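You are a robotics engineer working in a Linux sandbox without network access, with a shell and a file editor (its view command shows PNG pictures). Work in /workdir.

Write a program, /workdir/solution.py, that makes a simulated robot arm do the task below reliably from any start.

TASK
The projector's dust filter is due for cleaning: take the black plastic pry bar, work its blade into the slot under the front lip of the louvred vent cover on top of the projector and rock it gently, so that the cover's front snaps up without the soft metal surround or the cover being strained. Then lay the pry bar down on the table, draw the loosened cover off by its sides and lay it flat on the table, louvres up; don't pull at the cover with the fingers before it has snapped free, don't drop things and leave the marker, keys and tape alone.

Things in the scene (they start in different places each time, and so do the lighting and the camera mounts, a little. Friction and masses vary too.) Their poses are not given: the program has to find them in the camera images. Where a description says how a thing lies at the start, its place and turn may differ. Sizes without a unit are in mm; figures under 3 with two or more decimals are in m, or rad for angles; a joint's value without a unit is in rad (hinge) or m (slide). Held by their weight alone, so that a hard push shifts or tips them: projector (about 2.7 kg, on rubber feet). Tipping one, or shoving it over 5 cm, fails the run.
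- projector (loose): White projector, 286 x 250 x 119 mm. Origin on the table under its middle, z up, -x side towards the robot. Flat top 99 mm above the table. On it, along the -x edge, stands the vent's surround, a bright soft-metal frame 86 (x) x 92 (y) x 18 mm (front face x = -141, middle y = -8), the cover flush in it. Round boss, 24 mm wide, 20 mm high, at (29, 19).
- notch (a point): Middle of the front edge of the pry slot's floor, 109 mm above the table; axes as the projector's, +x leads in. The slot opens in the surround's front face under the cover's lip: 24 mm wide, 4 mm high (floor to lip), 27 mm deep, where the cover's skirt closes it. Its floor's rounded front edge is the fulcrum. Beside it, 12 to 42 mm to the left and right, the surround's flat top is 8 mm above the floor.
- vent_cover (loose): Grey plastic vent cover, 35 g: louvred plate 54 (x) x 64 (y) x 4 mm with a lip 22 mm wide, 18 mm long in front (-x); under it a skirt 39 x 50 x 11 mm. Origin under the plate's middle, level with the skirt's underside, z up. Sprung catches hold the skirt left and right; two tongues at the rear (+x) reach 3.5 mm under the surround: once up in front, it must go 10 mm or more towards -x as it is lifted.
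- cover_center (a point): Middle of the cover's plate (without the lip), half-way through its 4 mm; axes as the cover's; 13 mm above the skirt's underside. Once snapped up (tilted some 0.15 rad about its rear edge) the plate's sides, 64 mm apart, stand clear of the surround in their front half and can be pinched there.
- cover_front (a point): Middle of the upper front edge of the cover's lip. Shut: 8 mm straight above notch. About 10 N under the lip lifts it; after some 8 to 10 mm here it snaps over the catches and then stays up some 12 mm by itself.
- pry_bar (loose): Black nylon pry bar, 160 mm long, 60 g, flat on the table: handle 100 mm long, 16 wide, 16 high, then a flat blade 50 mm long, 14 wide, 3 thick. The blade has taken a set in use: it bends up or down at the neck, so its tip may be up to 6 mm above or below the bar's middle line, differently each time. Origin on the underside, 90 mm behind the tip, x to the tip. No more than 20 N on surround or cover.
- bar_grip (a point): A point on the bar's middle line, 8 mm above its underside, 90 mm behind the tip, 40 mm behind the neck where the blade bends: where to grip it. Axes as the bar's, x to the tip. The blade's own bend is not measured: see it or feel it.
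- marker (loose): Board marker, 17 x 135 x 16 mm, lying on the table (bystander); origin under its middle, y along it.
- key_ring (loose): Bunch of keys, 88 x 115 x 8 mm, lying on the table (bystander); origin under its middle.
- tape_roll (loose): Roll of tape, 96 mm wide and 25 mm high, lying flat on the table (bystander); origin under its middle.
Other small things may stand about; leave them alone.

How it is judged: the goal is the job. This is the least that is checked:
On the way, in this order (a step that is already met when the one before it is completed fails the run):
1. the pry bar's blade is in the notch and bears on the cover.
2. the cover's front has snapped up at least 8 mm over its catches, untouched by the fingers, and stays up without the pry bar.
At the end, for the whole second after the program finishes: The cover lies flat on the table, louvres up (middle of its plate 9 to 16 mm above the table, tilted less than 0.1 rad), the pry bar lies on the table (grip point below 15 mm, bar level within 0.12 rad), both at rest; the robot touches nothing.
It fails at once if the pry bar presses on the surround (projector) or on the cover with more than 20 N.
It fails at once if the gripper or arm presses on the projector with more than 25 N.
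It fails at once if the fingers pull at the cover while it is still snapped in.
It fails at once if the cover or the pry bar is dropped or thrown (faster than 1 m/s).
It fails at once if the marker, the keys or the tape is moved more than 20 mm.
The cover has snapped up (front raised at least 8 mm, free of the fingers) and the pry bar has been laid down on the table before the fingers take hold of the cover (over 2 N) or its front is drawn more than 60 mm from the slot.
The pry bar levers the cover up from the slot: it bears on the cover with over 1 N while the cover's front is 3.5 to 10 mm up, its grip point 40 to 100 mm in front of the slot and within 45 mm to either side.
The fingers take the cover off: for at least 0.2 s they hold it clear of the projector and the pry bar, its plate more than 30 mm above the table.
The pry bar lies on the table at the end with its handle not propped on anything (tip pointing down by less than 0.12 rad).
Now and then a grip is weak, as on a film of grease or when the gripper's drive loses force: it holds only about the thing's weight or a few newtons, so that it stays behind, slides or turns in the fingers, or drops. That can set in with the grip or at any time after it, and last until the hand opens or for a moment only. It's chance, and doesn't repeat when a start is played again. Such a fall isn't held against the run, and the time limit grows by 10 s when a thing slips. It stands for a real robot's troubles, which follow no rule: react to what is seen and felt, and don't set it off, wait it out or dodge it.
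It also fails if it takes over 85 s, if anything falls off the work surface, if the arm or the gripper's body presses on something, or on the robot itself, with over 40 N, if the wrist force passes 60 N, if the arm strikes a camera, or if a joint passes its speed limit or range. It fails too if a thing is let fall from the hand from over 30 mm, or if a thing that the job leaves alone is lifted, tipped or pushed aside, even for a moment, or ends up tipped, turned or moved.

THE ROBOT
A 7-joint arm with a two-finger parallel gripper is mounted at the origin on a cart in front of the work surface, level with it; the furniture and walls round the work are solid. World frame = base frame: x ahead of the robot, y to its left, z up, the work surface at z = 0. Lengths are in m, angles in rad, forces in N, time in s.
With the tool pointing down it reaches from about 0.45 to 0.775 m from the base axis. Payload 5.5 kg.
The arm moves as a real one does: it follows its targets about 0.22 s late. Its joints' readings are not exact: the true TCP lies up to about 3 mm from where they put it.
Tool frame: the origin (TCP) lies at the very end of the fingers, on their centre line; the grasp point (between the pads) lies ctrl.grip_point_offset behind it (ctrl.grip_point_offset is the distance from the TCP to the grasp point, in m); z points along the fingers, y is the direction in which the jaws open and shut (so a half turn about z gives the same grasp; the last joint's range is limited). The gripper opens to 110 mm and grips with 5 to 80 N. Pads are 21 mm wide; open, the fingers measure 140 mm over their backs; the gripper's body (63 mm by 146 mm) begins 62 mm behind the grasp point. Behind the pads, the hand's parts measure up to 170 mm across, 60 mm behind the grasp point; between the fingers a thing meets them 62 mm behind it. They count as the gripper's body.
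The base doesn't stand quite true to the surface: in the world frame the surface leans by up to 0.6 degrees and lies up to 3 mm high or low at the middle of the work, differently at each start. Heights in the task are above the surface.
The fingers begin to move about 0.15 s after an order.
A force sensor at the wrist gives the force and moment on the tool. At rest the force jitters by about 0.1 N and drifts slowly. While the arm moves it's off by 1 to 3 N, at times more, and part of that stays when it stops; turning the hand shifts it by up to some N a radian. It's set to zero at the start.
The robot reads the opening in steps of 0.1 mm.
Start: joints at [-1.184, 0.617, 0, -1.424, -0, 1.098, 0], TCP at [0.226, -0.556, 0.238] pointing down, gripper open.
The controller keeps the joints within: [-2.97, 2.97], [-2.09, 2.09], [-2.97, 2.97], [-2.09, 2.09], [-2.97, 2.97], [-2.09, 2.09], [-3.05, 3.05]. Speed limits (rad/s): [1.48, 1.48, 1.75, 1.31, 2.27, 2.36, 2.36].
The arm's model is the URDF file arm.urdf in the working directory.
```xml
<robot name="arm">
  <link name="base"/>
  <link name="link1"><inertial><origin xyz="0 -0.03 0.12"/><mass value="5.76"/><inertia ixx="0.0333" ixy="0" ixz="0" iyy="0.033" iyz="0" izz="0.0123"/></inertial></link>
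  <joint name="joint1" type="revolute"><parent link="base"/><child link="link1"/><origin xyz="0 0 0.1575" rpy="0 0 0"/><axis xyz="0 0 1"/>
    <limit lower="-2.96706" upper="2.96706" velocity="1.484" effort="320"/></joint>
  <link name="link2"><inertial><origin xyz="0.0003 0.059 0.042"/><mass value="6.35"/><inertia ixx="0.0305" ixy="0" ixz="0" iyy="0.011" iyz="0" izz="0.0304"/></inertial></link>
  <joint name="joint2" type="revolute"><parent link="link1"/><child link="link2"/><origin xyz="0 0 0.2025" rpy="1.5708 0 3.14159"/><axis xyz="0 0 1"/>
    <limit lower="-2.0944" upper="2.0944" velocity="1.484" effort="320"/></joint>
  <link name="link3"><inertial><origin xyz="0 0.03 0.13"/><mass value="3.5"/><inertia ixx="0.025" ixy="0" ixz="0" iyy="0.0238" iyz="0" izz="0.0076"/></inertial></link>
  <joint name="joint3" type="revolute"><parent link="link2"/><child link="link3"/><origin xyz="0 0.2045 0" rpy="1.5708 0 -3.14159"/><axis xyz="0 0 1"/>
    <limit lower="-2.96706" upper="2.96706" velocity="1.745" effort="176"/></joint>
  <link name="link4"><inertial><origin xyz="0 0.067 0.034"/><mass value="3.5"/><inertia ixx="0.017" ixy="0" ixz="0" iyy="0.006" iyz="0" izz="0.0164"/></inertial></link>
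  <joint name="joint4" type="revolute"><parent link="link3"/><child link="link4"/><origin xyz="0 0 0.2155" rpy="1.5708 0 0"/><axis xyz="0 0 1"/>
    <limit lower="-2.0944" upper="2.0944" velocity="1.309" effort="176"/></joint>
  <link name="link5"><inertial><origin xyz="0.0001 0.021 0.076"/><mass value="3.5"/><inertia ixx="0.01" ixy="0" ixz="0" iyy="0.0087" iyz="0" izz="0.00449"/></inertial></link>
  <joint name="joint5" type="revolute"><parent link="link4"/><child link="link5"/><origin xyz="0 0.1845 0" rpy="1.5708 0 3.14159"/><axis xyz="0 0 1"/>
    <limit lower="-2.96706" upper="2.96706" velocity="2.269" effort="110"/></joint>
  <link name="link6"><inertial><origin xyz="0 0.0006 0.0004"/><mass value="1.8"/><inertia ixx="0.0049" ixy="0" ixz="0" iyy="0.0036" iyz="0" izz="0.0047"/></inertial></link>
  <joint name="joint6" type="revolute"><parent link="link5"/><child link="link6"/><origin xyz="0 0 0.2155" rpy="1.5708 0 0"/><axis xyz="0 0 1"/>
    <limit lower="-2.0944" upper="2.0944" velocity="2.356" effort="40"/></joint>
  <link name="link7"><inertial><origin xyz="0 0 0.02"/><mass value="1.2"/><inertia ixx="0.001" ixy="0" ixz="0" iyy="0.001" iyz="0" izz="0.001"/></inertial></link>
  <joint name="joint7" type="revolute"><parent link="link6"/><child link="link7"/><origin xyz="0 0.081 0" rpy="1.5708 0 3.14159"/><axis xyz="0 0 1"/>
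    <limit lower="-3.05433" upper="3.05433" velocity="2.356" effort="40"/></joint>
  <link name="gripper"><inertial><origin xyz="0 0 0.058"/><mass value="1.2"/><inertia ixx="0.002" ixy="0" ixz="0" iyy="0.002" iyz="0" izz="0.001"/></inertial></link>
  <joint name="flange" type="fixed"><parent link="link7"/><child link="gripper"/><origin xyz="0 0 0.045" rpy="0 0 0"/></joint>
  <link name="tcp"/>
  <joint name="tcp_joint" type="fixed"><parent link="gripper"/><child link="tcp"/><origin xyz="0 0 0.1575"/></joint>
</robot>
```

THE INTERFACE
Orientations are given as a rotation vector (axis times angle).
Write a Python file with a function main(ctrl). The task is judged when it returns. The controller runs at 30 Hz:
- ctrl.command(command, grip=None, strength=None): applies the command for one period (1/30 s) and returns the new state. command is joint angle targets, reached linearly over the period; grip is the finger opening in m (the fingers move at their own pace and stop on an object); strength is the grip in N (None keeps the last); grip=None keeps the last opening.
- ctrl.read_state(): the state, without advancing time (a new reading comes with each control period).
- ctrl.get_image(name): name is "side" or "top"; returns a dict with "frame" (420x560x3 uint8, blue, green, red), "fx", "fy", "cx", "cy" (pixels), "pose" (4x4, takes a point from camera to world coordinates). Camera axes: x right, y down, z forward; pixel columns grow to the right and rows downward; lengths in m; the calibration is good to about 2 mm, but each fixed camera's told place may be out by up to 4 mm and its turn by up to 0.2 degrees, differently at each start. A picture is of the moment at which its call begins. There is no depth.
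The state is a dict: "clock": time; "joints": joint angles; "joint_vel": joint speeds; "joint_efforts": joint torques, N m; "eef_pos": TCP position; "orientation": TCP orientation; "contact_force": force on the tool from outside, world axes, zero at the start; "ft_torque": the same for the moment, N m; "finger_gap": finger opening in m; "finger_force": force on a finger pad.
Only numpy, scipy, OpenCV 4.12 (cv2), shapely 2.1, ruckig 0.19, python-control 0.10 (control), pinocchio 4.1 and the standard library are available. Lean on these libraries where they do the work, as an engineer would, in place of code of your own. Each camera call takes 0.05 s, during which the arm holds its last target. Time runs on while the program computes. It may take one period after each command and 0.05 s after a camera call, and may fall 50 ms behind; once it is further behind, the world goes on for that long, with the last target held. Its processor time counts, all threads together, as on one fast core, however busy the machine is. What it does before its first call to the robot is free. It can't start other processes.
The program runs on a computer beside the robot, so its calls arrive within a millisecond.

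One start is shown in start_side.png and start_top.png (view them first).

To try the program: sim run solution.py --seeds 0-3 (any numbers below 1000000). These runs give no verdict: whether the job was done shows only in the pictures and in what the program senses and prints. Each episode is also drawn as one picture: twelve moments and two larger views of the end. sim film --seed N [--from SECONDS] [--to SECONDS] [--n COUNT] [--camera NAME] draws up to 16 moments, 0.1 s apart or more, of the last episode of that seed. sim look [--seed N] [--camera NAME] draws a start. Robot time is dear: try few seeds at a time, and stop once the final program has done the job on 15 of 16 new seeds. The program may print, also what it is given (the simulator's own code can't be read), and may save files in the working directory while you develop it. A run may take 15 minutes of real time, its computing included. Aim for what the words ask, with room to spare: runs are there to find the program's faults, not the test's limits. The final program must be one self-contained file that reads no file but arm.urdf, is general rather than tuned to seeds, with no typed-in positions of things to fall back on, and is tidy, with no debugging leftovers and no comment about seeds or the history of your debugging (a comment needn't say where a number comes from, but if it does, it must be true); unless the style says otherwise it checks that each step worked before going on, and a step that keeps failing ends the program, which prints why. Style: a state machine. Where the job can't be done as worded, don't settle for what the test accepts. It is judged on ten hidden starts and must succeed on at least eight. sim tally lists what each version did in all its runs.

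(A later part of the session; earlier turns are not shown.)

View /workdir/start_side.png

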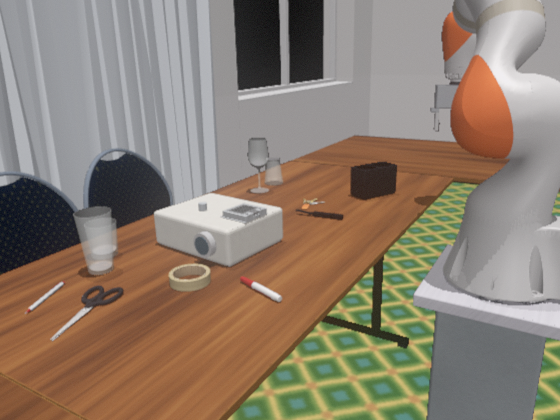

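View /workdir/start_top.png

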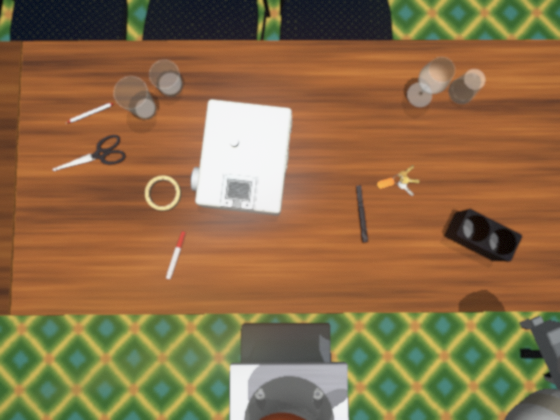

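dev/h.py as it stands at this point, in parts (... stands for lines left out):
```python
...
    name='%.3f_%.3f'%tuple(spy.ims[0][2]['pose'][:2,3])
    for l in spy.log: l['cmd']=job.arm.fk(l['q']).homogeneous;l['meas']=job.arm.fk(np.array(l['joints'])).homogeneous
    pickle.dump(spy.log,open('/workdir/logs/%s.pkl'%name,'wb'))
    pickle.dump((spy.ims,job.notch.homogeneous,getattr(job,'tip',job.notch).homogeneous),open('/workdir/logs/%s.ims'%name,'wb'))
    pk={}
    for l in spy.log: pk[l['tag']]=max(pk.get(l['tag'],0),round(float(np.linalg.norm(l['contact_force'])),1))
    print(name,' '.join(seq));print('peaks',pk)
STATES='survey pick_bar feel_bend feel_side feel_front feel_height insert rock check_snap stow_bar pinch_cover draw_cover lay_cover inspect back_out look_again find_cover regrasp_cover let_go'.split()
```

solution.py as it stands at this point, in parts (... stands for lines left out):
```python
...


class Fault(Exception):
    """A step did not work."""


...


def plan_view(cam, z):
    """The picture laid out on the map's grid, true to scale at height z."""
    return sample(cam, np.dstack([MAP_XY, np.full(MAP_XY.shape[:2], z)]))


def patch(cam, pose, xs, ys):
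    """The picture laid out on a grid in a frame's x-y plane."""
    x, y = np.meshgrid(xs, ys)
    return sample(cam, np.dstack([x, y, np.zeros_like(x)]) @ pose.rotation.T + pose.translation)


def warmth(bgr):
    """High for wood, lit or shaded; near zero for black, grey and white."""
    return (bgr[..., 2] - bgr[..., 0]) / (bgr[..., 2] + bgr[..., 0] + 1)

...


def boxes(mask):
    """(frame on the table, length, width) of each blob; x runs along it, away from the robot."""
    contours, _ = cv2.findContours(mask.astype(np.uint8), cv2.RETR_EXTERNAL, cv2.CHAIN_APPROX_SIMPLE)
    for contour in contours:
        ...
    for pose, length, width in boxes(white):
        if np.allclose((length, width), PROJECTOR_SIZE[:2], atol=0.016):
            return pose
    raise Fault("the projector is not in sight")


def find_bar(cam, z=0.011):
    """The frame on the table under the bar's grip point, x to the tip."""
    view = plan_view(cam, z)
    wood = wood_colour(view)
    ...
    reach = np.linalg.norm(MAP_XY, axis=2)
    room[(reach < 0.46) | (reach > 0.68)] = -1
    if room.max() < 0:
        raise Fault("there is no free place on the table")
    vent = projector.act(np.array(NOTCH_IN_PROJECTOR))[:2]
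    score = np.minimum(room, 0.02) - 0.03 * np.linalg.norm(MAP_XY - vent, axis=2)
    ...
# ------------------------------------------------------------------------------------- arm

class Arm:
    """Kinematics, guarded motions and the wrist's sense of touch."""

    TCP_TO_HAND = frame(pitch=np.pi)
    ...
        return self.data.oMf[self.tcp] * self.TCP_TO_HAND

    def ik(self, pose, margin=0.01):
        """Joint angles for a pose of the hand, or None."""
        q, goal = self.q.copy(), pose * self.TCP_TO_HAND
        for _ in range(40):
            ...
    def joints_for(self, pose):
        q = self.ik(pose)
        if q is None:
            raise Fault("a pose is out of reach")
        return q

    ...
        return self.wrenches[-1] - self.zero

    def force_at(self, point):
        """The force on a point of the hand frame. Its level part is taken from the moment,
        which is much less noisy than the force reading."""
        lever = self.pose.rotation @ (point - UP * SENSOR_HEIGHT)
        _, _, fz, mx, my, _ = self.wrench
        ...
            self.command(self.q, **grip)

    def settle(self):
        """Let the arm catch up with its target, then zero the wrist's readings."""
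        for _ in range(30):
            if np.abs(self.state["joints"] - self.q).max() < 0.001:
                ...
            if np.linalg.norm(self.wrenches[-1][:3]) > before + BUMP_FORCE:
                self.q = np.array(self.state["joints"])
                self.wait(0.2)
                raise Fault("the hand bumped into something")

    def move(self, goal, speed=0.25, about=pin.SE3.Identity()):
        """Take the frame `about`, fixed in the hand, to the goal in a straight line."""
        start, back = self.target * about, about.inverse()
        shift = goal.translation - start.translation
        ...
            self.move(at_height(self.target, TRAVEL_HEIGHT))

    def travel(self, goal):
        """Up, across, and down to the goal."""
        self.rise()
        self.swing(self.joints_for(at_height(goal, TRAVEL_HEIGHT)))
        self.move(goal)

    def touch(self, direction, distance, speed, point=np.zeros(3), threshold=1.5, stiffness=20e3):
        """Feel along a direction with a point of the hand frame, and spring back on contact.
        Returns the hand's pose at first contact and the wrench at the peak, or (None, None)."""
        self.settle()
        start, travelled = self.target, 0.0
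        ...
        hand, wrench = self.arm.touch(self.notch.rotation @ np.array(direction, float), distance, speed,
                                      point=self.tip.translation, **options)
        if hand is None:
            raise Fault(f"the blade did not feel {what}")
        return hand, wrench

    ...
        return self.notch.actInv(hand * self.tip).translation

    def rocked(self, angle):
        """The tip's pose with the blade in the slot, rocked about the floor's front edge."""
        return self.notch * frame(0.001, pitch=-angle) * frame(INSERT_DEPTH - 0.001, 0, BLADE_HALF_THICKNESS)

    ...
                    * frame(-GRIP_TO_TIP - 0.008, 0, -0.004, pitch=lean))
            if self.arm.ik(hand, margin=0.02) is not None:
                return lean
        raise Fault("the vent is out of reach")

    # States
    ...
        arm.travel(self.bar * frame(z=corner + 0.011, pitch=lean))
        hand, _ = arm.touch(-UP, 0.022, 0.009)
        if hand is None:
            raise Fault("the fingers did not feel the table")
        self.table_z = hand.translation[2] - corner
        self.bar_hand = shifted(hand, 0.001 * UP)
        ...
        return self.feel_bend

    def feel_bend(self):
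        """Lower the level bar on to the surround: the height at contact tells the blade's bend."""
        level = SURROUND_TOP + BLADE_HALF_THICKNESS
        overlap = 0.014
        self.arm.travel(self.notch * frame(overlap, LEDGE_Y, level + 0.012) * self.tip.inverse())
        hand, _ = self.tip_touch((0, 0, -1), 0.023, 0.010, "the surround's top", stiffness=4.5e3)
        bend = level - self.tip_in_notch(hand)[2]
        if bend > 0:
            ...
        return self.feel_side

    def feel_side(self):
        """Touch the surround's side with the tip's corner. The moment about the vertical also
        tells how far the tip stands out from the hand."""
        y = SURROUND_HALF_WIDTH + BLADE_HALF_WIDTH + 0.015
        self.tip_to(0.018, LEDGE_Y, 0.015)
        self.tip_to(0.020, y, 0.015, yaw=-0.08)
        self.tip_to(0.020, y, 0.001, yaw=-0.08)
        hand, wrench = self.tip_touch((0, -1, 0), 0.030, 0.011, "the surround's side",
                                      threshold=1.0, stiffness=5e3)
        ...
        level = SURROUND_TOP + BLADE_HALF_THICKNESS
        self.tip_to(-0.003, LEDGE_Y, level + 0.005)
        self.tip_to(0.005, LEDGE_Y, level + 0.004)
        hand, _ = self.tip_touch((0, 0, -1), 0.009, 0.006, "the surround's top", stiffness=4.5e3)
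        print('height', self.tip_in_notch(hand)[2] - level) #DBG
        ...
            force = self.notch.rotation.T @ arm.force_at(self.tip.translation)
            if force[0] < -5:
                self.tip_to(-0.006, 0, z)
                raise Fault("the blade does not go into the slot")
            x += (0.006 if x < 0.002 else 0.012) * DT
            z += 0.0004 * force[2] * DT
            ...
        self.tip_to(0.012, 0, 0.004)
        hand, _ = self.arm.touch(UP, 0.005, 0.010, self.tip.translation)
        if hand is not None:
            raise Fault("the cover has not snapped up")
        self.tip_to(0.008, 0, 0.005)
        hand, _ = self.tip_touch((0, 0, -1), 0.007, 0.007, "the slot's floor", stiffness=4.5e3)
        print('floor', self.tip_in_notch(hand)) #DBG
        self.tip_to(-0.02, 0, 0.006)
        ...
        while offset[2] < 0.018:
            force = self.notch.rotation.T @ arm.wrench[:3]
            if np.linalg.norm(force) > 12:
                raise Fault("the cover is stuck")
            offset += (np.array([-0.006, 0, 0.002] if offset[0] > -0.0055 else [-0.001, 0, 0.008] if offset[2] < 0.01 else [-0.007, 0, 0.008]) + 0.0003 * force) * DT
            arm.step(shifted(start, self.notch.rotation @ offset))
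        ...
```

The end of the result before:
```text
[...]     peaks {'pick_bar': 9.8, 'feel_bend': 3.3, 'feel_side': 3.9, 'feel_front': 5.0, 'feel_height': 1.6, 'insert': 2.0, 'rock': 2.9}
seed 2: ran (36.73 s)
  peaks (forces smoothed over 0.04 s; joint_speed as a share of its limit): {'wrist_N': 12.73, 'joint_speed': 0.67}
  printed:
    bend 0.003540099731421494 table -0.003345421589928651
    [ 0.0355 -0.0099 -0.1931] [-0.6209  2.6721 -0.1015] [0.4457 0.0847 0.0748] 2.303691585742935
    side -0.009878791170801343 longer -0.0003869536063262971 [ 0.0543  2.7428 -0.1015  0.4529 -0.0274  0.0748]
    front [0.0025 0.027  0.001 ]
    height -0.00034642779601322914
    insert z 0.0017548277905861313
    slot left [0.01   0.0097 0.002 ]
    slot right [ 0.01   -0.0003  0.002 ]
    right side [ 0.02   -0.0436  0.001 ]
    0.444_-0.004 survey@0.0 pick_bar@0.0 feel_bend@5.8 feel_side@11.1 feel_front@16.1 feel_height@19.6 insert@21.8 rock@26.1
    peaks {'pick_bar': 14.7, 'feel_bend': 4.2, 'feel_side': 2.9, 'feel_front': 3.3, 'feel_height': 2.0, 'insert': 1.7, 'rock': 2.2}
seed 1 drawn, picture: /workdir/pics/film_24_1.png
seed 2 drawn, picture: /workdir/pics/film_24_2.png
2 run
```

```bash
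cd /workdir; cat > solution.py <<'E'
"""Pry the vent cover off a projector, then lay the pry bar and the cover on the table.

The top camera finds things to within a centimetre. The slot leaves the blade half a millimetre
of play, so the slot is then located by touch, with the blade's tip. The job is a state machine
(class Job): each state checks its result and returns the next state, or raises Fault.

Frames are pinocchio SE3s. The hand frame lies at the TCP, with x along the held bar and z up
the fingers. A positive pitch turns a frame's nose down. Units: m, rad, N, s.
"""
from collections import Counter, deque

import cv2
import numpy as np
import pinocchio as pin
import ruckig

DT = 1 / 30
UP = np.array([0.0, 0.0, 1.0])
MAX_FAULTS = 3                  # in any one state; then the program ends

# Robot
JOINT_SPEED = np.array([1.48, 1.48, 1.75, 1.31, 2.27, 2.36, 2.36])
JOINT_RANGE = np.array([2.97, 2.09, 2.97, 2.09, 2.97, 2.09, 3.05])
SENSOR_HEIGHT = 0.2025          # of the wrist sensor above the TCP
PAD_HALF_WIDTH = 0.0105
HAND_BOXES = (((-0.011, -0.04, 0.0), (0.011, 0.04, 0.072)),         # fingers, open for the bar
              ((-0.032, -0.074, 0.072), (0.032, 0.074, 0.16)))      # body
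TRAVEL_HEIGHT = 0.165
BUMP_FORCE = 12.0
TIP_STIFFNESS = 4.5e3           # of the gripped bar, across its tip

# Projector; the vent's measures are taken from the notch
PROJECTOR_SIZE = np.array([0.286, 0.250, 0.099])
NOTCH_IN_PROJECTOR = (-0.141, -0.008, 0.109)
SURROUND_TOP = 0.008
SURROUND_SIDE = 0.042
LEDGE_Y = 0.027                 # middle of the flat top beside the slot
SLOT_HEIGHT = 0.004

# Bar
BAR_LENGTH = 0.160
BAR_WIDTH = 0.016
GRIP_TO_TIP = 0.090
BLADE_LENGTH = 0.050
BLADE_HALF_WIDTH = 0.007
BLADE_HALF_THICKNESS = 0.0015
MAX_BEND = 0.006
TIP_ON_LEDGE = SURROUND_TOP + BLADE_HALF_THICKNESS
BAR_OPENING = 0.046
BAR_STRENGTH = 80.0

# Prying
INSERT_DEPTH = 0.0225
ROCK_ANGLE = 0.42               # raises the cover's front by 10 mm
ROCK_SPEED = 0.16
RELIEF = 2.0                    # share of the cover's load that the hand takes off the fulcrum

# Cover
COVER_WIDTH = 0.064
COVER_LENGTH = 0.072
COVER_TILT = 0.15
PINCH_X = 0.029                 # behind the lip's front edge
PINCH_HEIGHT = 0.008            # of the fingertips above the skirt's underside
COVER_OPENING = 0.075
COVER_STRENGTH = 25.0


class Fault(Exception):
    """A step did not work."""


def frame(x=0.0, y=0.0, z=0.0, yaw=0.0, pitch=0.0):
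    return pin.SE3(pin.rpy.rpyToMatrix(0.0, pitch, yaw), np.array([x, y, z], float))


def shifted(pose, offset):
    return pin.SE3(pose.rotation, pose.translation + offset)


def at_height(pose, z):
    return shifted(pose, UP * (z - pose.translation[2]))


def transformed(pose, points):
    return points @ pose.rotation.T + pose.translation


def grid(xs, ys, zs):
    return np.stack(np.meshgrid(xs, ys, zs), -1)


# ---------------------------------------------------------------------------------- vision

CELL = 0.002
MAP_X = np.arange(0.24, 1.04, CELL)
MAP_Y = np.arange(-0.56, 0.56, CELL)
MAP = grid(MAP_X, MAP_Y, 0.0)[:, :, 0]


def sample(cam, points):
    """The colours that a camera sees at a 2-D array of world points."""
    p = (points - cam["pose"][:3, 3]) @ cam["pose"][:3, :3]
    u = cam["fx"] * p[..., 0] / p[..., 2] + cam["cx"]
    v = cam["fy"] * p[..., 1] / p[..., 2] + cam["cy"]
    return cv2.remap(cam["frame"], u.astype(np.float32), v.astype(np.float32),
                     cv2.INTER_LINEAR).astype(np.float32)


def plan_view(cam, z):
    """The picture laid out on the map's grid, true to scale at height z."""
    return sample(cam, MAP + UP * z)


def patch(cam, pose, xs, ys):
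    """The picture laid out on a grid in a frame's x-y plane."""
    return sample(cam, transformed(pose, grid(xs, ys, 0.0)[:, :, 0]))


def warmth(bgr):
    """High for wood, lit or shaded; near zero for black, grey and white."""
    return (bgr[..., 2] - bgr[..., 0]) / (bgr[..., 2] + bgr[..., 0] + 1)


def wood_colour(view):
    return np.median(view[::5, ::5].reshape(-1, 3), axis=0)


def morph(mask, operation, size):
    disc = cv2.getStructuringElement(cv2.MORPH_ELLIPSE, (size, size))
    return cv2.morphologyEx(mask.astype(np.uint8), operation, disc)


def boxes(mask):
    """(frame on the table, length, width) of each blob; x runs along it, away from the robot."""
    contours, _ = cv2.findContours(mask.astype(np.uint8), cv2.RETR_EXTERNAL, cv2.CHAIN_APPROX_SIMPLE)
    for contour in contours:
        (i, j), (length, width), angle = cv2.minAreaRect(contour)
        if length < width:
            length, width, angle = width, length, angle + 90
        yaw = np.radians((angle + 90) % 180 - 90)
        yield (frame(MAP_X[0] + i * CELL, MAP_Y[0] + j * CELL, yaw=yaw),
               (length + 1) * CELL, (width + 1) * CELL)


def find_projector(cam):
    view = plan_view(cam, PROJECTOR_SIZE[2] - 0.004).min(axis=2)
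    white = view > 0.6 * np.percentile(view, 97)
    for pose, length, width in boxes(morph(morph(white, cv2.MORPH_CLOSE, 5), cv2.MORPH_OPEN, 7)):
        if np.allclose((length, width), PROJECTOR_SIZE[:2], atol=0.016):
            return pose
    raise Fault("the projector is not in sight")


def find_bar(cam):
    """The frame on the table under the bar's grip point, x to the tip."""
    z = 0.011
    view = plan_view(cam, z)
    wood = wood_colour(view)
    dark = (warmth(view) < 0.65 * warmth(wood)) & (view[..., 2] < 0.85 * wood[2])
    found = [(abs(length - BAR_LENGTH), pose) for pose, length, width in boxes(dark)
             if abs(length - BAR_LENGTH) < 0.02 and 0.01 < width < 0.03]
    if not found:
        raise Fault("the pry bar is not to be seen lying on the table")
    pose = min(found, key=lambda f: f[0])[1]

    # The blade is narrower than the handle.
    xs, ys = np.arange(-0.072, 0.0725, 0.001), np.arange(-0.016, 0.0165, 0.0005)
    widths = (warmth(patch(cam, at_height(pose, z), xs, ys)) < 0.65 * warmth(wood)).mean(axis=0)
    if widths[xs > 0.035].mean() > 1.03 * widths[xs < -0.035].mean():
        pose = pose * frame(yaw=np.pi)
    return pose * frame(BAR_LENGTH / 2 - GRIP_TO_TIP)


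def find_cover(cam, empty):
    """The frame on the table under the cover's pinch point, x away from the lip, or None.
    `empty` is a picture from before the cover was taken off."""
    z = 0.014
    view, before = plan_view(cam, z), plan_view(empty, z)
    wood = warmth(wood_colour(view))
    new_grey = (warmth(view) < 0.5 * wood) & (warmth(before) > 0.6 * wood)
    for pose, length, width in boxes(morph(new_grey, cv2.MORPH_OPEN, 15)):
        if 0.056 < length < 0.078 and 0.046 < width < 0.072:
            sides = [pose * frame(yaw=k * np.pi / 2) for k in range(4)]
            lip = np.linspace(-0.044, -0.034, 6), np.linspace(-0.007, 0.007, 6)
            pose = min(sides, key=lambda p: warmth(patch(cam, at_height(p, z), *lip)).mean())
            return pose * frame(-0.015)
    return None


def vent_change(cam, before, notch):
    """How much the side picture has changed where a raised cover stands, in grey levels."""
    plate = notch * frame(z=SURROUND_TOP + 0.010, pitch=COVER_TILT)
    area = np.arange(0.0, 0.04, 0.002), np.arange(-0.034, 0.035, 0.002)
    change = (patch(cam, plate, *area) - patch(before, plate, *area)).mean(axis=2)
    return np.percentile(np.abs(change - np.median(change)), 85)


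def find_free_place(cam, near, radius, taken=None):
    """A frame on a bare patch of table in easy reach, with room for the hand above it."""
    view = plan_view(cam, 0.0)
    wood = wood_colour(view)
    shares = view / (view.sum(axis=2, keepdims=True) + 1)
    bare = (np.abs(shares - wood / wood.sum()).sum(axis=2) < 0.16) & (view[..., 2] < 1.45 * wood[2])
    things = morph(~bare, cv2.MORPH_OPEN, 2)
    bulky = cv2.morphologyEx(things, cv2.MORPH_OPEN, np.ones((20, 20)))
    if taken is not None:
        local = transformed(taken.inverse(), MAP)
        things[(np.abs(local[..., 0]) < GRIP_TO_TIP) & (np.abs(local[..., 1]) < BAR_WIDTH)] = 1
    room = np.minimum(cv2.distanceTransform(1 - things, cv2.DIST_L2, 3) * CELL - radius,
                      cv2.distanceTransform(1 - bulky, cv2.DIST_L2, 3) * CELL - radius - 0.04)
    reach = np.linalg.norm(MAP, axis=2)
    usable = (room >= 0) & (reach > 0.47) & (reach < 0.68)
    if not usable.any():
        raise Fault("there is no free place on the table")
    score = np.minimum(room, 0.02) - 0.03 * np.linalg.norm(MAP - near, axis=2)
    x, y, _ = MAP[usable][np.argmax(score[usable])]
    return frame(x, y, yaw=np.arctan2(y, x))


# ------------------------------------------------------------------------------------- arm

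class Arm:
    """Kinematics, guarded motions and the wrist's sense of touch."""

    TCP_TO_HAND = frame(pitch=np.pi)
    USED_JOINTS = [0, 1, 3, 4, 5, 6]        # joint 3 stays at zero: elbow up

    def __init__(self, ctrl):
        self.model = pin.buildModelFromUrdf("arm.urdf")
        self.data = self.model.createData()
        self.tcp = self.model.getFrameId("tcp")
        self.ctrl = ctrl
        self.state = ctrl.read_state()
        self.q = np.array(self.state["joints"])
        self.home = self.q.copy()           # clear of both cameras' views
        self.wrenches = deque([np.zeros(6)], maxlen=6)
        self.zero = np.zeros(6)
        self.opening = self.gap             # the last one used to let go or to approach
        self.held_width = None              # of the thing in the fingers
        self.least_grip = 0.0               # a finger force below this is a fault

    def fk(self, q):
        pin.framesForwardKinematics(self.model, self.data, q)
        return self.data.oMf[self.tcp] * self.TCP_TO_HAND

    def ik(self, pose, margin=0.005):
        """Joint angles for a pose of the hand, or None."""
        q, goal = self.q.copy(), pose * self.TCP_TO_HAND
        for _ in range(50):
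            pin.framesForwardKinematics(self.model, self.data, q)
            now = self.data.oMf[self.tcp]
            error = np.r_[now.actInv(goal.translation), pin.log3(now.rotation.T @ goal.rotation)]
            if np.abs(error).max() < 1e-6:
                q[6] = (q[6] + np.pi) % (2 * np.pi) - np.pi
                return q if np.all(np.abs(q) < JOINT_RANGE - margin) else None
            jac = pin.computeFrameJacobian(self.model, self.data, q, self.tcp)[:, self.USED_JOINTS]
            dq = np.linalg.solve(jac.T @ jac + 1e-5 * np.eye(6), jac.T @ error)
            q[self.USED_JOINTS] += dq / max(1.0, np.abs(dq).max() / 0.3)
        return None

    def joints_for(self, pose):
        q = self.ik(pose)
        if q is None:
            raise Fault("a pose is out of reach")
        return q

    def reaches(self, pose):
        """Whether the hand can come straight down to a pose."""
        return all(self.ik(at_height(pose, z), margin=0.02) is not None
                   for z in np.linspace(pose.translation[2], TRAVEL_HEIGHT, 4))

    @property
    def target(self):
        return self.fk(self.q)

    @property
    def pose(self):
        return self.fk(np.array(self.state["joints"]))

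    @property
    def gap(self):
        return self.state["finger_gap"]

    @property
    def force(self):
        return self.wrenches[-1][:3] - self.zero[:3]

    def force_at(self, point):
        """The force on a point of the hand frame. Its level part is taken from the moment,
        which is much less noisy than the force reading."""
        lever = self.pose.rotation @ (point - UP * SENSOR_HEIGHT)
        _, _, fz, mx, my, _ = self.wrenches[-1] - self.zero
        return np.array([(my + lever[0] * fz) / lever[2], (lever[1] * fz - mx) / lever[2], fz])

    def command(self, q, **grip):
        """One control period, with a watch on the grip."""
        step = q - self.q
        self.q = self.q + step / max(1.0, np.max(np.abs(step) / (0.8 * JOINT_SPEED * DT)))
        self.state = self.ctrl.command(self.q, **grip)
        self.wrenches.append(np.r_[self.state["contact_force"], self.state["ft_torque"]])
        if self.held_width and self.gap < self.held_width - 0.006:
            self.held_width, self.least_grip = None, 0.0
            raise Fault("the thing slipped out of the fingers")
        if self.state["finger_force"] < self.least_grip:
            raise Fault("the grip has gone weak")

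    def step(self, pose):
        self.command(self.joints_for(pose))

    def wait(self, seconds, **grip):
        for _ in range(max(1, round(seconds / DT))):
            self.command(self.q, **grip)

    def stop(self):
        """Halt where the arm is, not where its target has run ahead to."""
        here = np.array(self.state["joints"])
        for _ in range(8):
            self.command(here)

    def settle(self):
        """Let the arm catch up with its target, then zero the wrist's readings."""
        for _ in range(30):
            if np.abs(self.state["joints"] - self.q).max() < 0.0015:
                break
            self.command(self.q)
        self.wait(4 * DT)
        self.zero = np.mean(list(self.wrenches)[-4:], axis=0)

    def follow(self, joints_at, speed, accel, guard=BUMP_FORCE):
        """Run along joints_at(0..1) with limited jerk; bumping into something is a fault."""
        problem, path = ruckig.InputParameter(1), ruckig.Trajectory(1)
        problem.current_position, problem.target_position = [0.0], [1.0]
        problem.max_velocity, problem.max_acceleration, problem.max_jerk = [speed], [accel], [15 * accel]
        ruckig.Ruckig(1).calculate(problem, path)
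        limit = guard + max(np.linalg.norm(w[:3]) for w in self.wrenches)
        for t in np.arange(DT, path.duration + DT, DT):
            self.command(joints_at(path.at_time(min(t, path.duration))[0][0]))
            if np.linalg.norm(self.wrenches[-1][:3]) > limit:
                raise Fault("the hand bumped into something")

    def move(self, goal, speed=0.28, about=pin.SE3.Identity(), guard=BUMP_FORCE):
        """Take the frame `about`, fixed in the hand, to the goal in a straight line."""
        start, back = self.target * about, about.inverse()
        shift = goal.translation - start.translation
        turn = pin.log3(start.rotation.T @ goal.rotation)
        length = max(np.linalg.norm(shift), 0.25 * np.linalg.norm(turn), 1e-4)
        self.follow(lambda u: self.joints_for(
            pin.SE3(start.rotation @ pin.exp3(u * turn), start.translation + u * shift) * back),
            speed / length, 0.9 / length, guard)

    def swing(self, q):
        """Rise, then travel in joint space: more slowly with something in the hand."""
        self.rise()
        start = self.q
        length = max(np.max(np.abs(q - start) / JOINT_SPEED), 1e-4)
        speed = 0.45 if self.held_width else 0.7
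        self.follow(lambda u: start + u * (q - start), speed / length, 1.4 / length, guard=20.0)

    def rise(self):
        if self.target.translation[2] < TRAVEL_HEIGHT - 0.001:
            self.move(at_height(self.target, TRAVEL_HEIGHT))

    def travel(self, goal):
        """Up, across, and down to the goal."""
        self.swing(self.joints_for(at_height(goal, TRAVEL_HEIGHT)))
        self.move(goal)

    def touch(self, direction, distance, speed, point=np.zeros(3), threshold=1.5, stiffness=25e3, head_start=0.0):
        """Feel along a direction with a point of the hand frame, and spring back on contact.
        The first `head_start` goes at double speed. Returns the hand's pose at contact, or None."""
        self.settle()
        start, travelled = self.target, 0.0
        while travelled < distance + 0.22 * speed:
            travelled += speed * DT * (2 if travelled < head_start else 1)
            self.step(shifted(start, direction * travelled))
            push = -self.force_at(point) @ direction
            if push < threshold:
                continue
            depth = (self.pose.translation - start.translation) @ direction - push / stiffness
            peak = 0.0
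            for seconds_back in (0.6, 0.6, 0.6, 0.3):
                self.step(shifted(start, direction * (depth - seconds_back * speed)))
                peak = max(peak, -self.force_at(point) @ direction)
            if peak > threshold:            # noise would not have lasted through the overshoot
                return shifted(start, direction * depth)
            travelled = depth
        return None

    def open(self, opening, seconds=DT):
        self.held_width, self.least_grip, self.opening = None, 0.0, opening
        self.wait(seconds, grip=opening, strength=COVER_STRENGTH)

    def grasp(self, width, strength, closing_speed, give=0.0):
        """Close the fingers gradually; the hand may give way to a thing that is off centre."""
        start, offset = self.target, 0.0
        across = start.rotation[:, 1]
        for opening in np.arange(self.gap, width - 0.002 - 0.15 * closing_speed, -closing_speed * DT):
            offset += give * (self.force @ across) * DT
            self.command(self.joints_for(shifted(start, across * offset)),
                         grip=max(opening, 0.0), strength=strength)
        self.wait(0.15, grip=0.0)
        if abs(self.gap - width) > 0.0018:
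            raise Fault(f"the fingers closed to {self.gap * 1e3:.0f} mm on a thing {width * 1e3:.0f} mm wide")
        self.held_width = width

    def set_down(self, goal, glide):
        """Lay the held thing on the table and let go; `goal` is where the hand should end.
        The slanting approach drags a thing flat that has swung down between the fingers.
        Returns how far above the goal the thing came to rest."""
        self.travel(shifted(goal, 0.06 * UP - glide))
        self.move(shifted(goal, 0.011 * UP), 0.09, guard=22.0)
        hand = self.touch(-UP, 0.019, 0.005, head_start=0.008)
        if hand is not None and hand.translation[2] > goal.translation[2] + 0.004:
            self.wait(0.3, strength=6.0)    # it is askew: let it turn in a loose grip
            hand = self.touch(-UP, 0.02, 0.008, threshold=5.0)
        if hand is None:
            raise Fault("the table was not felt")
        self.step(hand)
        self.open(self.opening, 0.35)
        self.rise()
        return hand.translation[2] - goal.translation[2]


# ------------------------------------------------------------------------------------- job

class Job:
    """survey > pick_bar > feel_bend > feel_side > feel_front > feel_height > insert > rock >
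    check_snap > stow_bar > pinch_cover > draw_cover > lay_cover > survey > done.
    After a fault, `recover` frees the hand and `survey` works out what is left to do."""

    def __init__(self, ctrl):
        self.ctrl = ctrl
        self.arm = Arm(ctrl)
        self.first_top = self.first_side = None
        self.projector = self.notch = self.bar = self.bar_place = self.cover_place = self.cover = None
        self.camera_error = np.zeros(3)     # the notch as felt, less the notch as seen
        self.lean = None                    # of the hand towards the bar's tip, for prying
        self.table_z = 0.0
        self.grasp = self.tip = None        # the hand in the bar's frame; the blade's tip in the hand's
        self.side_felt = self.rocked = self.snapped = self.pinched = self.laid = False
        self.at_vent = False                # the bar is being worked at the projector

    def run(self):
        state, faults = self.survey, Counter()
        while state:
            try:
                state = state()
            except Fault as fault:
                print(f"{state.__name__}: {fault}")
                faults[state.__name__] += 1
                if faults[state.__name__] >= MAX_FAULTS:
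                    print(f"Giving up: {state.__name__} keeps failing.")
                    return
                state = self.recover
        print("Done: the cover and the pry bar lie on the table.")

    # Helpers

    def tip_to(self, x, y, z, yaw=0.0, speed=0.15):
        self.arm.move(self.notch * frame(x, y, z, yaw), speed, about=self.tip)

    def tip_touch(self, direction, distance, speed, what, threshold=1.5, stiffness=TIP_STIFFNESS):
        """The tip's pose in the notch's frame on contact."""
        hand = self.arm.touch(self.notch.rotation @ np.array(direction, float), distance, speed,
                              self.tip.translation, threshold, stiffness)
        if hand is None:
            raise Fault(f"the blade did not feel {what}")
        return self.notch.actInv(hand * self.tip)

    def rocked_tip(self, angle, lift=0.0):
        """The tip's pose with the blade in the slot, rocked about the floor's front edge."""
        return (self.notch * frame(0.001, 0, lift, pitch=-angle)
                * frame(INSERT_DEPTH - 0.001, 0, BLADE_HALF_THICKNESS))

    @staticmethod
    def bar_grasp(lean):
        """The hand in the bar's frame, the fingers' lower corner a millimetre above the table."""
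        return frame(z=PAD_HALF_WIDTH * np.sin(lean) + 0.001, pitch=lean)

    def lean_for_prying(self):
        """The least lean with which the elbow's range allows the rocking, whatever the bend."""
        tip = frame(GRIP_TO_TIP + 0.008, 0, BAR_WIDTH / 2 - MAX_BEND, pitch=MAX_BEND / BLADE_LENGTH)
        for lean in np.arange(0.15, 0.7, 0.05):
            if all(self.arm.ik(self.rocked_tip(a) * tip.inverse() * self.bar_grasp(lean), margin=0.02) is not None
                   for a in (0.0, ROCK_ANGLE)):
                return lean
        raise Fault("the vent is out of reach")

    def has_room(self, hand):
        """Whether the hand can reach a pose at the table and stay clear of the projector."""
        points = np.vstack([grid(*np.linspace(low, high, 12).T).reshape(-1, 3) for low, high in HAND_BOXES])
        local = transformed(self.projector.actInv(hand), points) - UP * PROJECTOR_SIZE[2] / 2
        outside = np.maximum(np.abs(local) - PROJECTOR_SIZE / 2, 0)
        return np.linalg.norm(outside, axis=1).min() > 0.01 and self.arm.reaches(hand)

    # States

    def survey(self):
        """Look with the arm out of the way, and choose what to do next."""
        if self.first_top is not None:
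            self.arm.swing(self.arm.home)
            self.arm.wait(0.3)
        top, side = self.ctrl.get_image("top"), self.ctrl.get_image("side")
        bar = find_bar(top)
        self.bar = shifted(bar, self.camera_error)
        if self.pinched:
            self.cover = find_cover(top, self.first_top)
            if self.cover is None:
                return self.pinch_cover
            return None if self.laid else self.fetch_cover
        if self.first_top is None:
            self.projector = find_projector(top)
            self.notch = self.projector * frame(*NOTCH_IN_PROJECTOR)
            self.lean = self.lean_for_prying()
            roomy = self.has_room(bar * self.bar_grasp(self.lean))
            self.bar_place = bar if roomy else find_free_place(top, bar.translation, 0.10)
            self.first_top, self.first_side = top, side
        self.cover_place = find_free_place(top, self.notch.translation, 0.07, taken=self.bar_place)
        if self.rocked and not self.snapped:
            self.snapped = vent_change(side, self.first_side, self.notch) > 12
        return self.pinch_cover if self.snapped else self.pick_bar

    def pick_bar(self):
        """Grip the bar. If it lies where the hand cannot lean enough, move it first."""
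        arm = self.arm
        leans = [a for a in self.lean + np.array([0, 0.1, 0.2, -0.1, -0.2, -0.3, -0.4, -0.5, -0.6]) if a > -0.25]
        lean = next((a for a in leans if self.has_room(self.bar * self.bar_grasp(abs(a)) * frame(pitch=a - abs(a)))), None)
        if lean is None:
            raise Fault("there is no room to grip the pry bar")
        self.grasp = self.bar_grasp(abs(lean)) * frame(pitch=lean - abs(lean))
        arm.open(BAR_OPENING)
        arm.travel(shifted(self.bar * self.grasp, 0.0095 * UP))
        hand = arm.touch(-UP, 0.022, 0.009)
        if hand is None:
            raise Fault("the fingers did not feel the table")
        hand = shifted(hand, 0.001 * UP)
        self.table_z = (hand * self.grasp.inverse()).translation[2]
        arm.step(hand)
        arm.grasp(BAR_WIDTH, BAR_STRENGTH, 0.09)
        if lean < self.lean:
            return self.stow_bar
        self.tip = self.grasp.actInv(frame(GRIP_TO_TIP, 0, BAR_WIDTH / 2))
        self.notch = at_height(self.notch, self.table_z + NOTCH_IN_PROJECTOR[2])
        return self.feel_bend

    def feel_bend(self):
        """Lower the level bar on to the surround: the height at contact tells the blade's bend."""
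        overlap = 0.009 if self.side_felt else 0.014
        self.arm.least_grip = BAR_STRENGTH / 2
        self.arm.travel(self.notch * frame(overlap, LEDGE_Y, TIP_ON_LEDGE + 0.0115) * self.tip.inverse())
        self.at_vent = True
        bend = TIP_ON_LEDGE - self.tip_touch((0, 0, -1), 0.022, 0.012, "the surround's top").translation[2]
        if bend > 0:                        # bent up, it rests on the edge and not on its tip
            bend *= BLADE_LENGTH / (BLADE_LENGTH - overlap)
        possible = np.clip(bend, -MAX_BEND, MAX_BEND)
        self.tip = self.tip * frame(z=possible, pitch=-possible / BLADE_LENGTH)
        self.notch = self.notch * frame(z=possible - bend)
        if self.side_felt:
            self.tip_to(-0.007, LEDGE_Y, 0.015)
            return self.feel_front
        return self.feel_side

    def feel_side(self):
        """Touch the surround's side with the tip's corner. Pressing there, the ratio of the
        moments tells how far the tip really stands out from the hand."""
        arm = self.arm
        y = SURROUND_SIDE + BLADE_HALF_WIDTH + 0.013
        self.tip_to(0.016, LEDGE_Y, 0.014)
        self.tip_to(0.020, y, 0.016, yaw=-0.08)
        self.tip_to(0.020, y, 0.001, yaw=-0.08)
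        tip = self.tip_touch((0, -1, 0), 0.027, 0.012, "the surround's side", 1.0, 5e3)
        arm.step(self.notch * frame(y=-0.001) * tip * self.tip.inverse())
        arm.wait(0.55)
        force, moment = (np.mean(arm.wrenches, axis=0) - arm.zero).reshape(2, 3) @ self.notch.rotation
        corner = tip.act(np.array([0, -BLADE_HALF_WIDTH, 0]))
        lever = corner - (tip * self.tip.inverse()).act(UP * SENSOR_HEIGHT)
        push = (lever[1] * force[2] - moment[0]) / lever[2]
        if push < 0.8:
            raise Fault("the blade did not stay against the surround's side")
        longer = np.clip((moment[2] + lever[1] * force[0]) / push - lever[0], -0.009, 0.009)
        self.tip = self.tip * frame(longer)
        self.notch = self.notch * frame(longer, corner[1] - SURROUND_SIDE)
        self.tip_to(-0.009, SURROUND_SIDE + 0.016, 0.001)
        return self.feel_front

    def feel_front(self):
        self.tip_to(-0.007 if self.side_felt else -0.008, LEDGE_Y, 0.001)
        tip = self.tip_touch((1, 0, 0), 0.019, 0.008, "the surround's front", 0.8, 10e3)
        if self.side_felt:                  # the notch is known, so what is off is the grip
            self.tip = self.tip * frame(-tip.translation[0])
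        else:
            self.notch = self.notch * frame(tip.translation[0])
            seen = self.projector.act(np.array(NOTCH_IN_PROJECTOR))
            self.camera_error = (self.notch.translation - seen) * (1, 1, 0)
            self.side_felt = True
        return self.feel_height

    def feel_height(self):
        """With the blade level, take the exact height beside the slot."""
        self.tip_to(-0.003, LEDGE_Y, TIP_ON_LEDGE + 0.005)
        self.tip_to(0.005, LEDGE_Y, TIP_ON_LEDGE + 0.0035)
        tip = self.tip_touch((0, 0, -1), 0.007, 0.006, "the surround's top")
        self.notch = self.notch * frame(z=tip.translation[2] - TIP_ON_LEDGE)
        return self.insert

    def insert(self):
        """Slide the blade into the slot, giving way up and down."""
        arm = self.arm
        x, z = -0.003, SLOT_HEIGHT / 2 - 0.0002
        self.tip_to(-0.005, LEDGE_Y / 2, 0.013)
        self.tip_to(x, 0, z)
        arm.settle()
        while x < INSERT_DEPTH:
            force = arm.force_at(self.tip.translation) @ self.notch.rotation
            if force[0] < -4.5:
                raise Fault("the blade does not go into the slot")
            x += (0.006 if x < 0.0025 else 0.016) * DT
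            z += 0.0004 * force[2] * DT
            arm.step(self.notch * frame(min(x, INSERT_DEPTH), 0, z) * self.tip.inverse())
        arm.wait(0.15)
        return self.rock

    def rock(self):
        """Lever the cover up about the floor's front edge, and bring the bar level again.
        The hand rises or sinks so that the fulcrum bears a little less than the tip does."""
        arm = self.arm
        self.rocked = True
        lift = 0.0
        for angle in np.arange(0, ROCK_ANGLE, ROCK_SPEED * DT):
            if np.linalg.norm(arm.force) > 11:
                raise Fault("the cover resists too much")
            lift += 0.00035 * (arm.force[2] + RELIEF) * DT
            arm.step(self.rocked_tip(angle, lift) * self.tip.inverse())
        arm.wait(0.2)
        for share in np.linspace(1, 0, 24):
            if arm.force[2] > 6:
                raise Fault("the bar has turned in the fingers")
            height = share * lift + (1 - share) * 0.0025
            arm.step(self.rocked_tip(share * ROCK_ANGLE, height) * self.tip.inverse())
        return self.check_snap

    def check_snap(self):
        """The blade must find the slot's floor where it was, and then rise without meeting the lip."""
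        self.tip_to(0.008, 0, 0.0035)
        floor = self.tip_touch((0, 0, -1), 0.0045, 0.007, "the slot's floor")
        if abs(floor.translation[2] - BLADE_HALF_THICKNESS) > 0.0015:
            raise Fault("the bar has turned in the fingers")
        if self.arm.touch(UP, 0.004, 0.016, self.tip.translation, 2.5, TIP_STIFFNESS) is not None:
            raise Fault("the cover has not snapped up")
        self.snapped = True
        self.arm.least_grip = 0.0
        self.tip_to(-0.02, 0, 0.008)
        self.at_vent = False
        return self.stow_bar

    def stow_bar(self):
        place = at_height(self.bar_place, self.table_z)
        excess = self.arm.set_down(place * self.grasp, 0.03 * place.rotation[:, 0])
        return self.pinch_cover if self.snapped and abs(excess) < 0.002 else self.survey

    def pinch_cover(self):
        """Feel the surround with the open fingers and close them just above it, where they
        would pass over a shut cover."""
        arm = self.arm
        arm.open(COVER_OPENING)
        arm.travel(self.notch * frame(PINCH_X, 0, SURROUND_TOP + 0.014))
        arm.move(self.notch * frame(PINCH_X, 0, SURROUND_TOP + 0.0055), 0.04)
        hand = arm.touch(-UP, 0.011, 0.004)
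        if hand is None:
            raise Fault("the fingers did not feel the surround")
        arm.step(shifted(hand, 0.0006 * UP))
        arm.wait(0.15)
        try:
            arm.grasp(COVER_WIDTH, COVER_STRENGTH, 0.02, give=0.0005)
        except Fault:
            self.snapped = self.rocked = self.pinched
            raise
        self.pinched, self.at_vent = True, True
        return self.draw_cover

    def draw_cover(self):
        """Forwards to free the tongues, up until the skirt clears the surround, then away."""
        arm = self.arm
        start, offset = arm.target, np.zeros(3)
        tongues_free = False
        while offset[2] < 0.018:
            force = arm.force @ self.notch.rotation
            if np.linalg.norm(force) > 12:
                raise Fault("the cover is stuck")
            tongues_free = tongues_free or offset[0] < -0.005 or force[0] > 4
            velocity = (-7, 0, 4) if not tongues_free else (-2, 0, 11) if offset[2] < 0.011 else (-12, 0, 14)
            offset += (0.001 * np.array(velocity) + 0.0003 * force) * DT
            arm.step(shifted(start, self.notch.rotation @ offset))
        arm.move(arm.target * frame(-0.005, 0, 0.02), 0.06)
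        self.at_vent = False
        self.grasp = frame(z=PINCH_HEIGHT, pitch=-COVER_TILT)
        return self.lay_cover

    def fetch_cover(self):
        """Pick up a cover that has fallen on the table, to lay it down properly."""
        arm = self.arm
        cover = at_height(shifted(self.cover, self.camera_error), self.table_z)
        if cover.rotation[0, 0] < 0:        # the same pinch, with the hand turned round
            cover = cover * frame(yaw=np.pi)
        lean = next((a for a in (0.0, 0.15, -0.15, 0.3) if self.has_room(cover * frame(pitch=a))), None)
        if lean is None:
            raise Fault("there is no room to grip the fallen cover")
        arm.open(COVER_WIDTH + 0.022)
        arm.travel(cover * frame(z=0.012, pitch=lean))
        hand = arm.touch(-UP, 0.02, 0.009)
        if hand is None:
            raise Fault("the fingers did not feel the table")
        self.grasp = frame(z=PINCH_HEIGHT + PAD_HALF_WIDTH * abs(np.sin(lean)), pitch=lean)
        arm.move(shifted(hand, PINCH_HEIGHT * UP))
        arm.grasp(COVER_WIDTH, COVER_STRENGTH, 0.04)    # upside down, only its narrower skirt is this high
        return self.lay_cover

    def lay_cover(self):
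        place = at_height(self.cover_place, self.table_z)
        self.arm.opening = COVER_WIDTH + 0.02
        self.arm.set_down(place * self.grasp, -0.025 * place.rotation[:, 0])
        self.laid = True
        return self.survey

    def recover(self):
        """Get clear of the projector and empty the hand."""
        arm = self.arm
        arm.least_grip = 0.0
        arm.stop()
        if arm.held_width == BAR_WIDTH:
            if self.at_vent:
                self.back_out()
            return self.stow_bar
        if arm.held_width == COVER_WIDTH and not self.at_vent:
            return self.lay_cover
        self.at_vent = False
        arm.open(arm.opening, 0.5)
        return self.survey

    def back_out(self):
        """Draw the bar straight back from the vent, giving way up and down."""
        arm = self.arm
        start, offset = arm.target, np.zeros(3)
        distance = self.notch.actInv(start * self.tip).translation[0] + 0.015
        while offset[0] > -distance:
            offset += np.array([-0.03, 0, 0.0004 * arm.force[2]]) * DT
            arm.step(shifted(start, self.notch.rotation @ offset))
        self.at_vent = False


def main(ctrl):
    Job(ctrl).run()
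E
sed -i "s/^STATES=.*/STATES='survey pick_bar feel_bend feel_side feel_front feel_height insert rock check_snap stow_bar pinch_cover draw_cover lay_cover fetch_cover recover'.split()/" dev/h.py
python3 - <<'E'
s=open('dev/h.py').read()
s=s.replace("getattr(job,'tip',job.notch).homogeneous","(job.tip or job.notch).homogeneous")
s=s.replace("print('peaks',pk)","print('peaks',list(pk.values()),'lean',job.lean,'camerr',job.camera_error[:2],'table',round(job.table_z,4),'weak',[round(l['clock'],1) for l in spy.log if 1<l['finger_force']<15 and l['tag'] not in('pick_bar','pinch_cover')][::8])")
open('dev/h.py','w').write(s)
E
cat > dev/t3.py <<'E'
import sys;sys.path.insert(0,'.')
from solution import *
import pickle,glob,time
class C:
    def __init__(s,d):s.d=d
    def read_state(s):return s.d['state']
    def get_image(s,n):return s.d[n][0]
for f in sorted(glob.glob('data/g_*')):
    d=pickle.load(open(f,'rb'));j=Job(C(d));t=time.time();j.survey()
    print(round(j.lean,2),j.has_room(j.bar*j.bar_grasp(j.lean)),j.bar.rotation[:2,0].round(2),j.cover_place.translation.round(3),round(time.time()-t,2),find_cover(d['top'][1],d['top'][0]),vent_change(d['side'][1],d['side'][0],j.notch))
for n in '0.460_0.016 0.474_0.013 0.444_-0.004 0.448_0.001'.split():
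    try:
        ims,N,_=pickle.load(open('logs/%s.ims'%n,'rb'));c=find_cover(ims[4][2],ims[0][2]);print(vent_change(ims[3][2],ims[1][2],pin.SE3(N)),c.translation,c.rotation[:2,0],find_cover(ims[2][2],ims[0][2]))
    except IndexError: pass
E
python3 dev/t3.py
```

```text
0.35 True [ 1.   -0.08] [0.61  0.208 0.   ] 0.09 None 1.3333333
0.15 True [ 0.96 -0.29] [0.482 0.032 0.   ] 0.06 None 1.0
0.45 True [ 1.   -0.08] [ 0.432 -0.186  0.   ] 0.06 None 1.0
0.15 True [ 0.99 -0.14] [0.45  0.138 0.   ] 0.05 None 1.0
0.15 True [ 0.92 -0.4 ] [0.468 0.044 0.   ] 0.05 None 1.0
0.15 True [0.99 0.14] [0.436 0.182 0.   ] 0.05 None 1.3333334
0.25 True [1.   0.06] [0.462 0.096 0.   ] 0.05 None 1.0
0.25 True [ 0.86 -0.51] [0.464 0.076 0.   ] 0.05 None 1.3333334
0.4 True [ 0.96 -0.27] [ 0.452 -0.134  0.   ] 0.05 None 1.3333334
0.3 True [1. 0.] [ 0.46  -0.104  0.   ] 0.05 None 1.0
0.45 True [ 0.95 -0.32] [0.456 0.124 0.   ] 0.05 None 1.3333334
0.3 True [ 0.87 -0.5 ] [0.462 0.096 0.   ] 0.05 None 1.3333334
0.45 True [0.95 0.32] [0.432 0.186 0.   ] 0.05 None 1.0
0.25 True [0.95 0.32] [0.462 0.088 0.   ] 0.05 None 1.3333334
0.4 True [0.98 0.2 ] [ 0.52  -0.316  0.   ] 0.06 None 1.0
0.15 True [0.98 0.2 ] [0.48  0.116 0.   ] 0.05 None 1.3333334
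29.383343 [0.47841734 0.03336815 0.        ] [0.99654576 0.08304548] None
26.666666 [ 0.42540238 -0.17183428  0.        ] [ 0.92307692 -0.38461539] None
```

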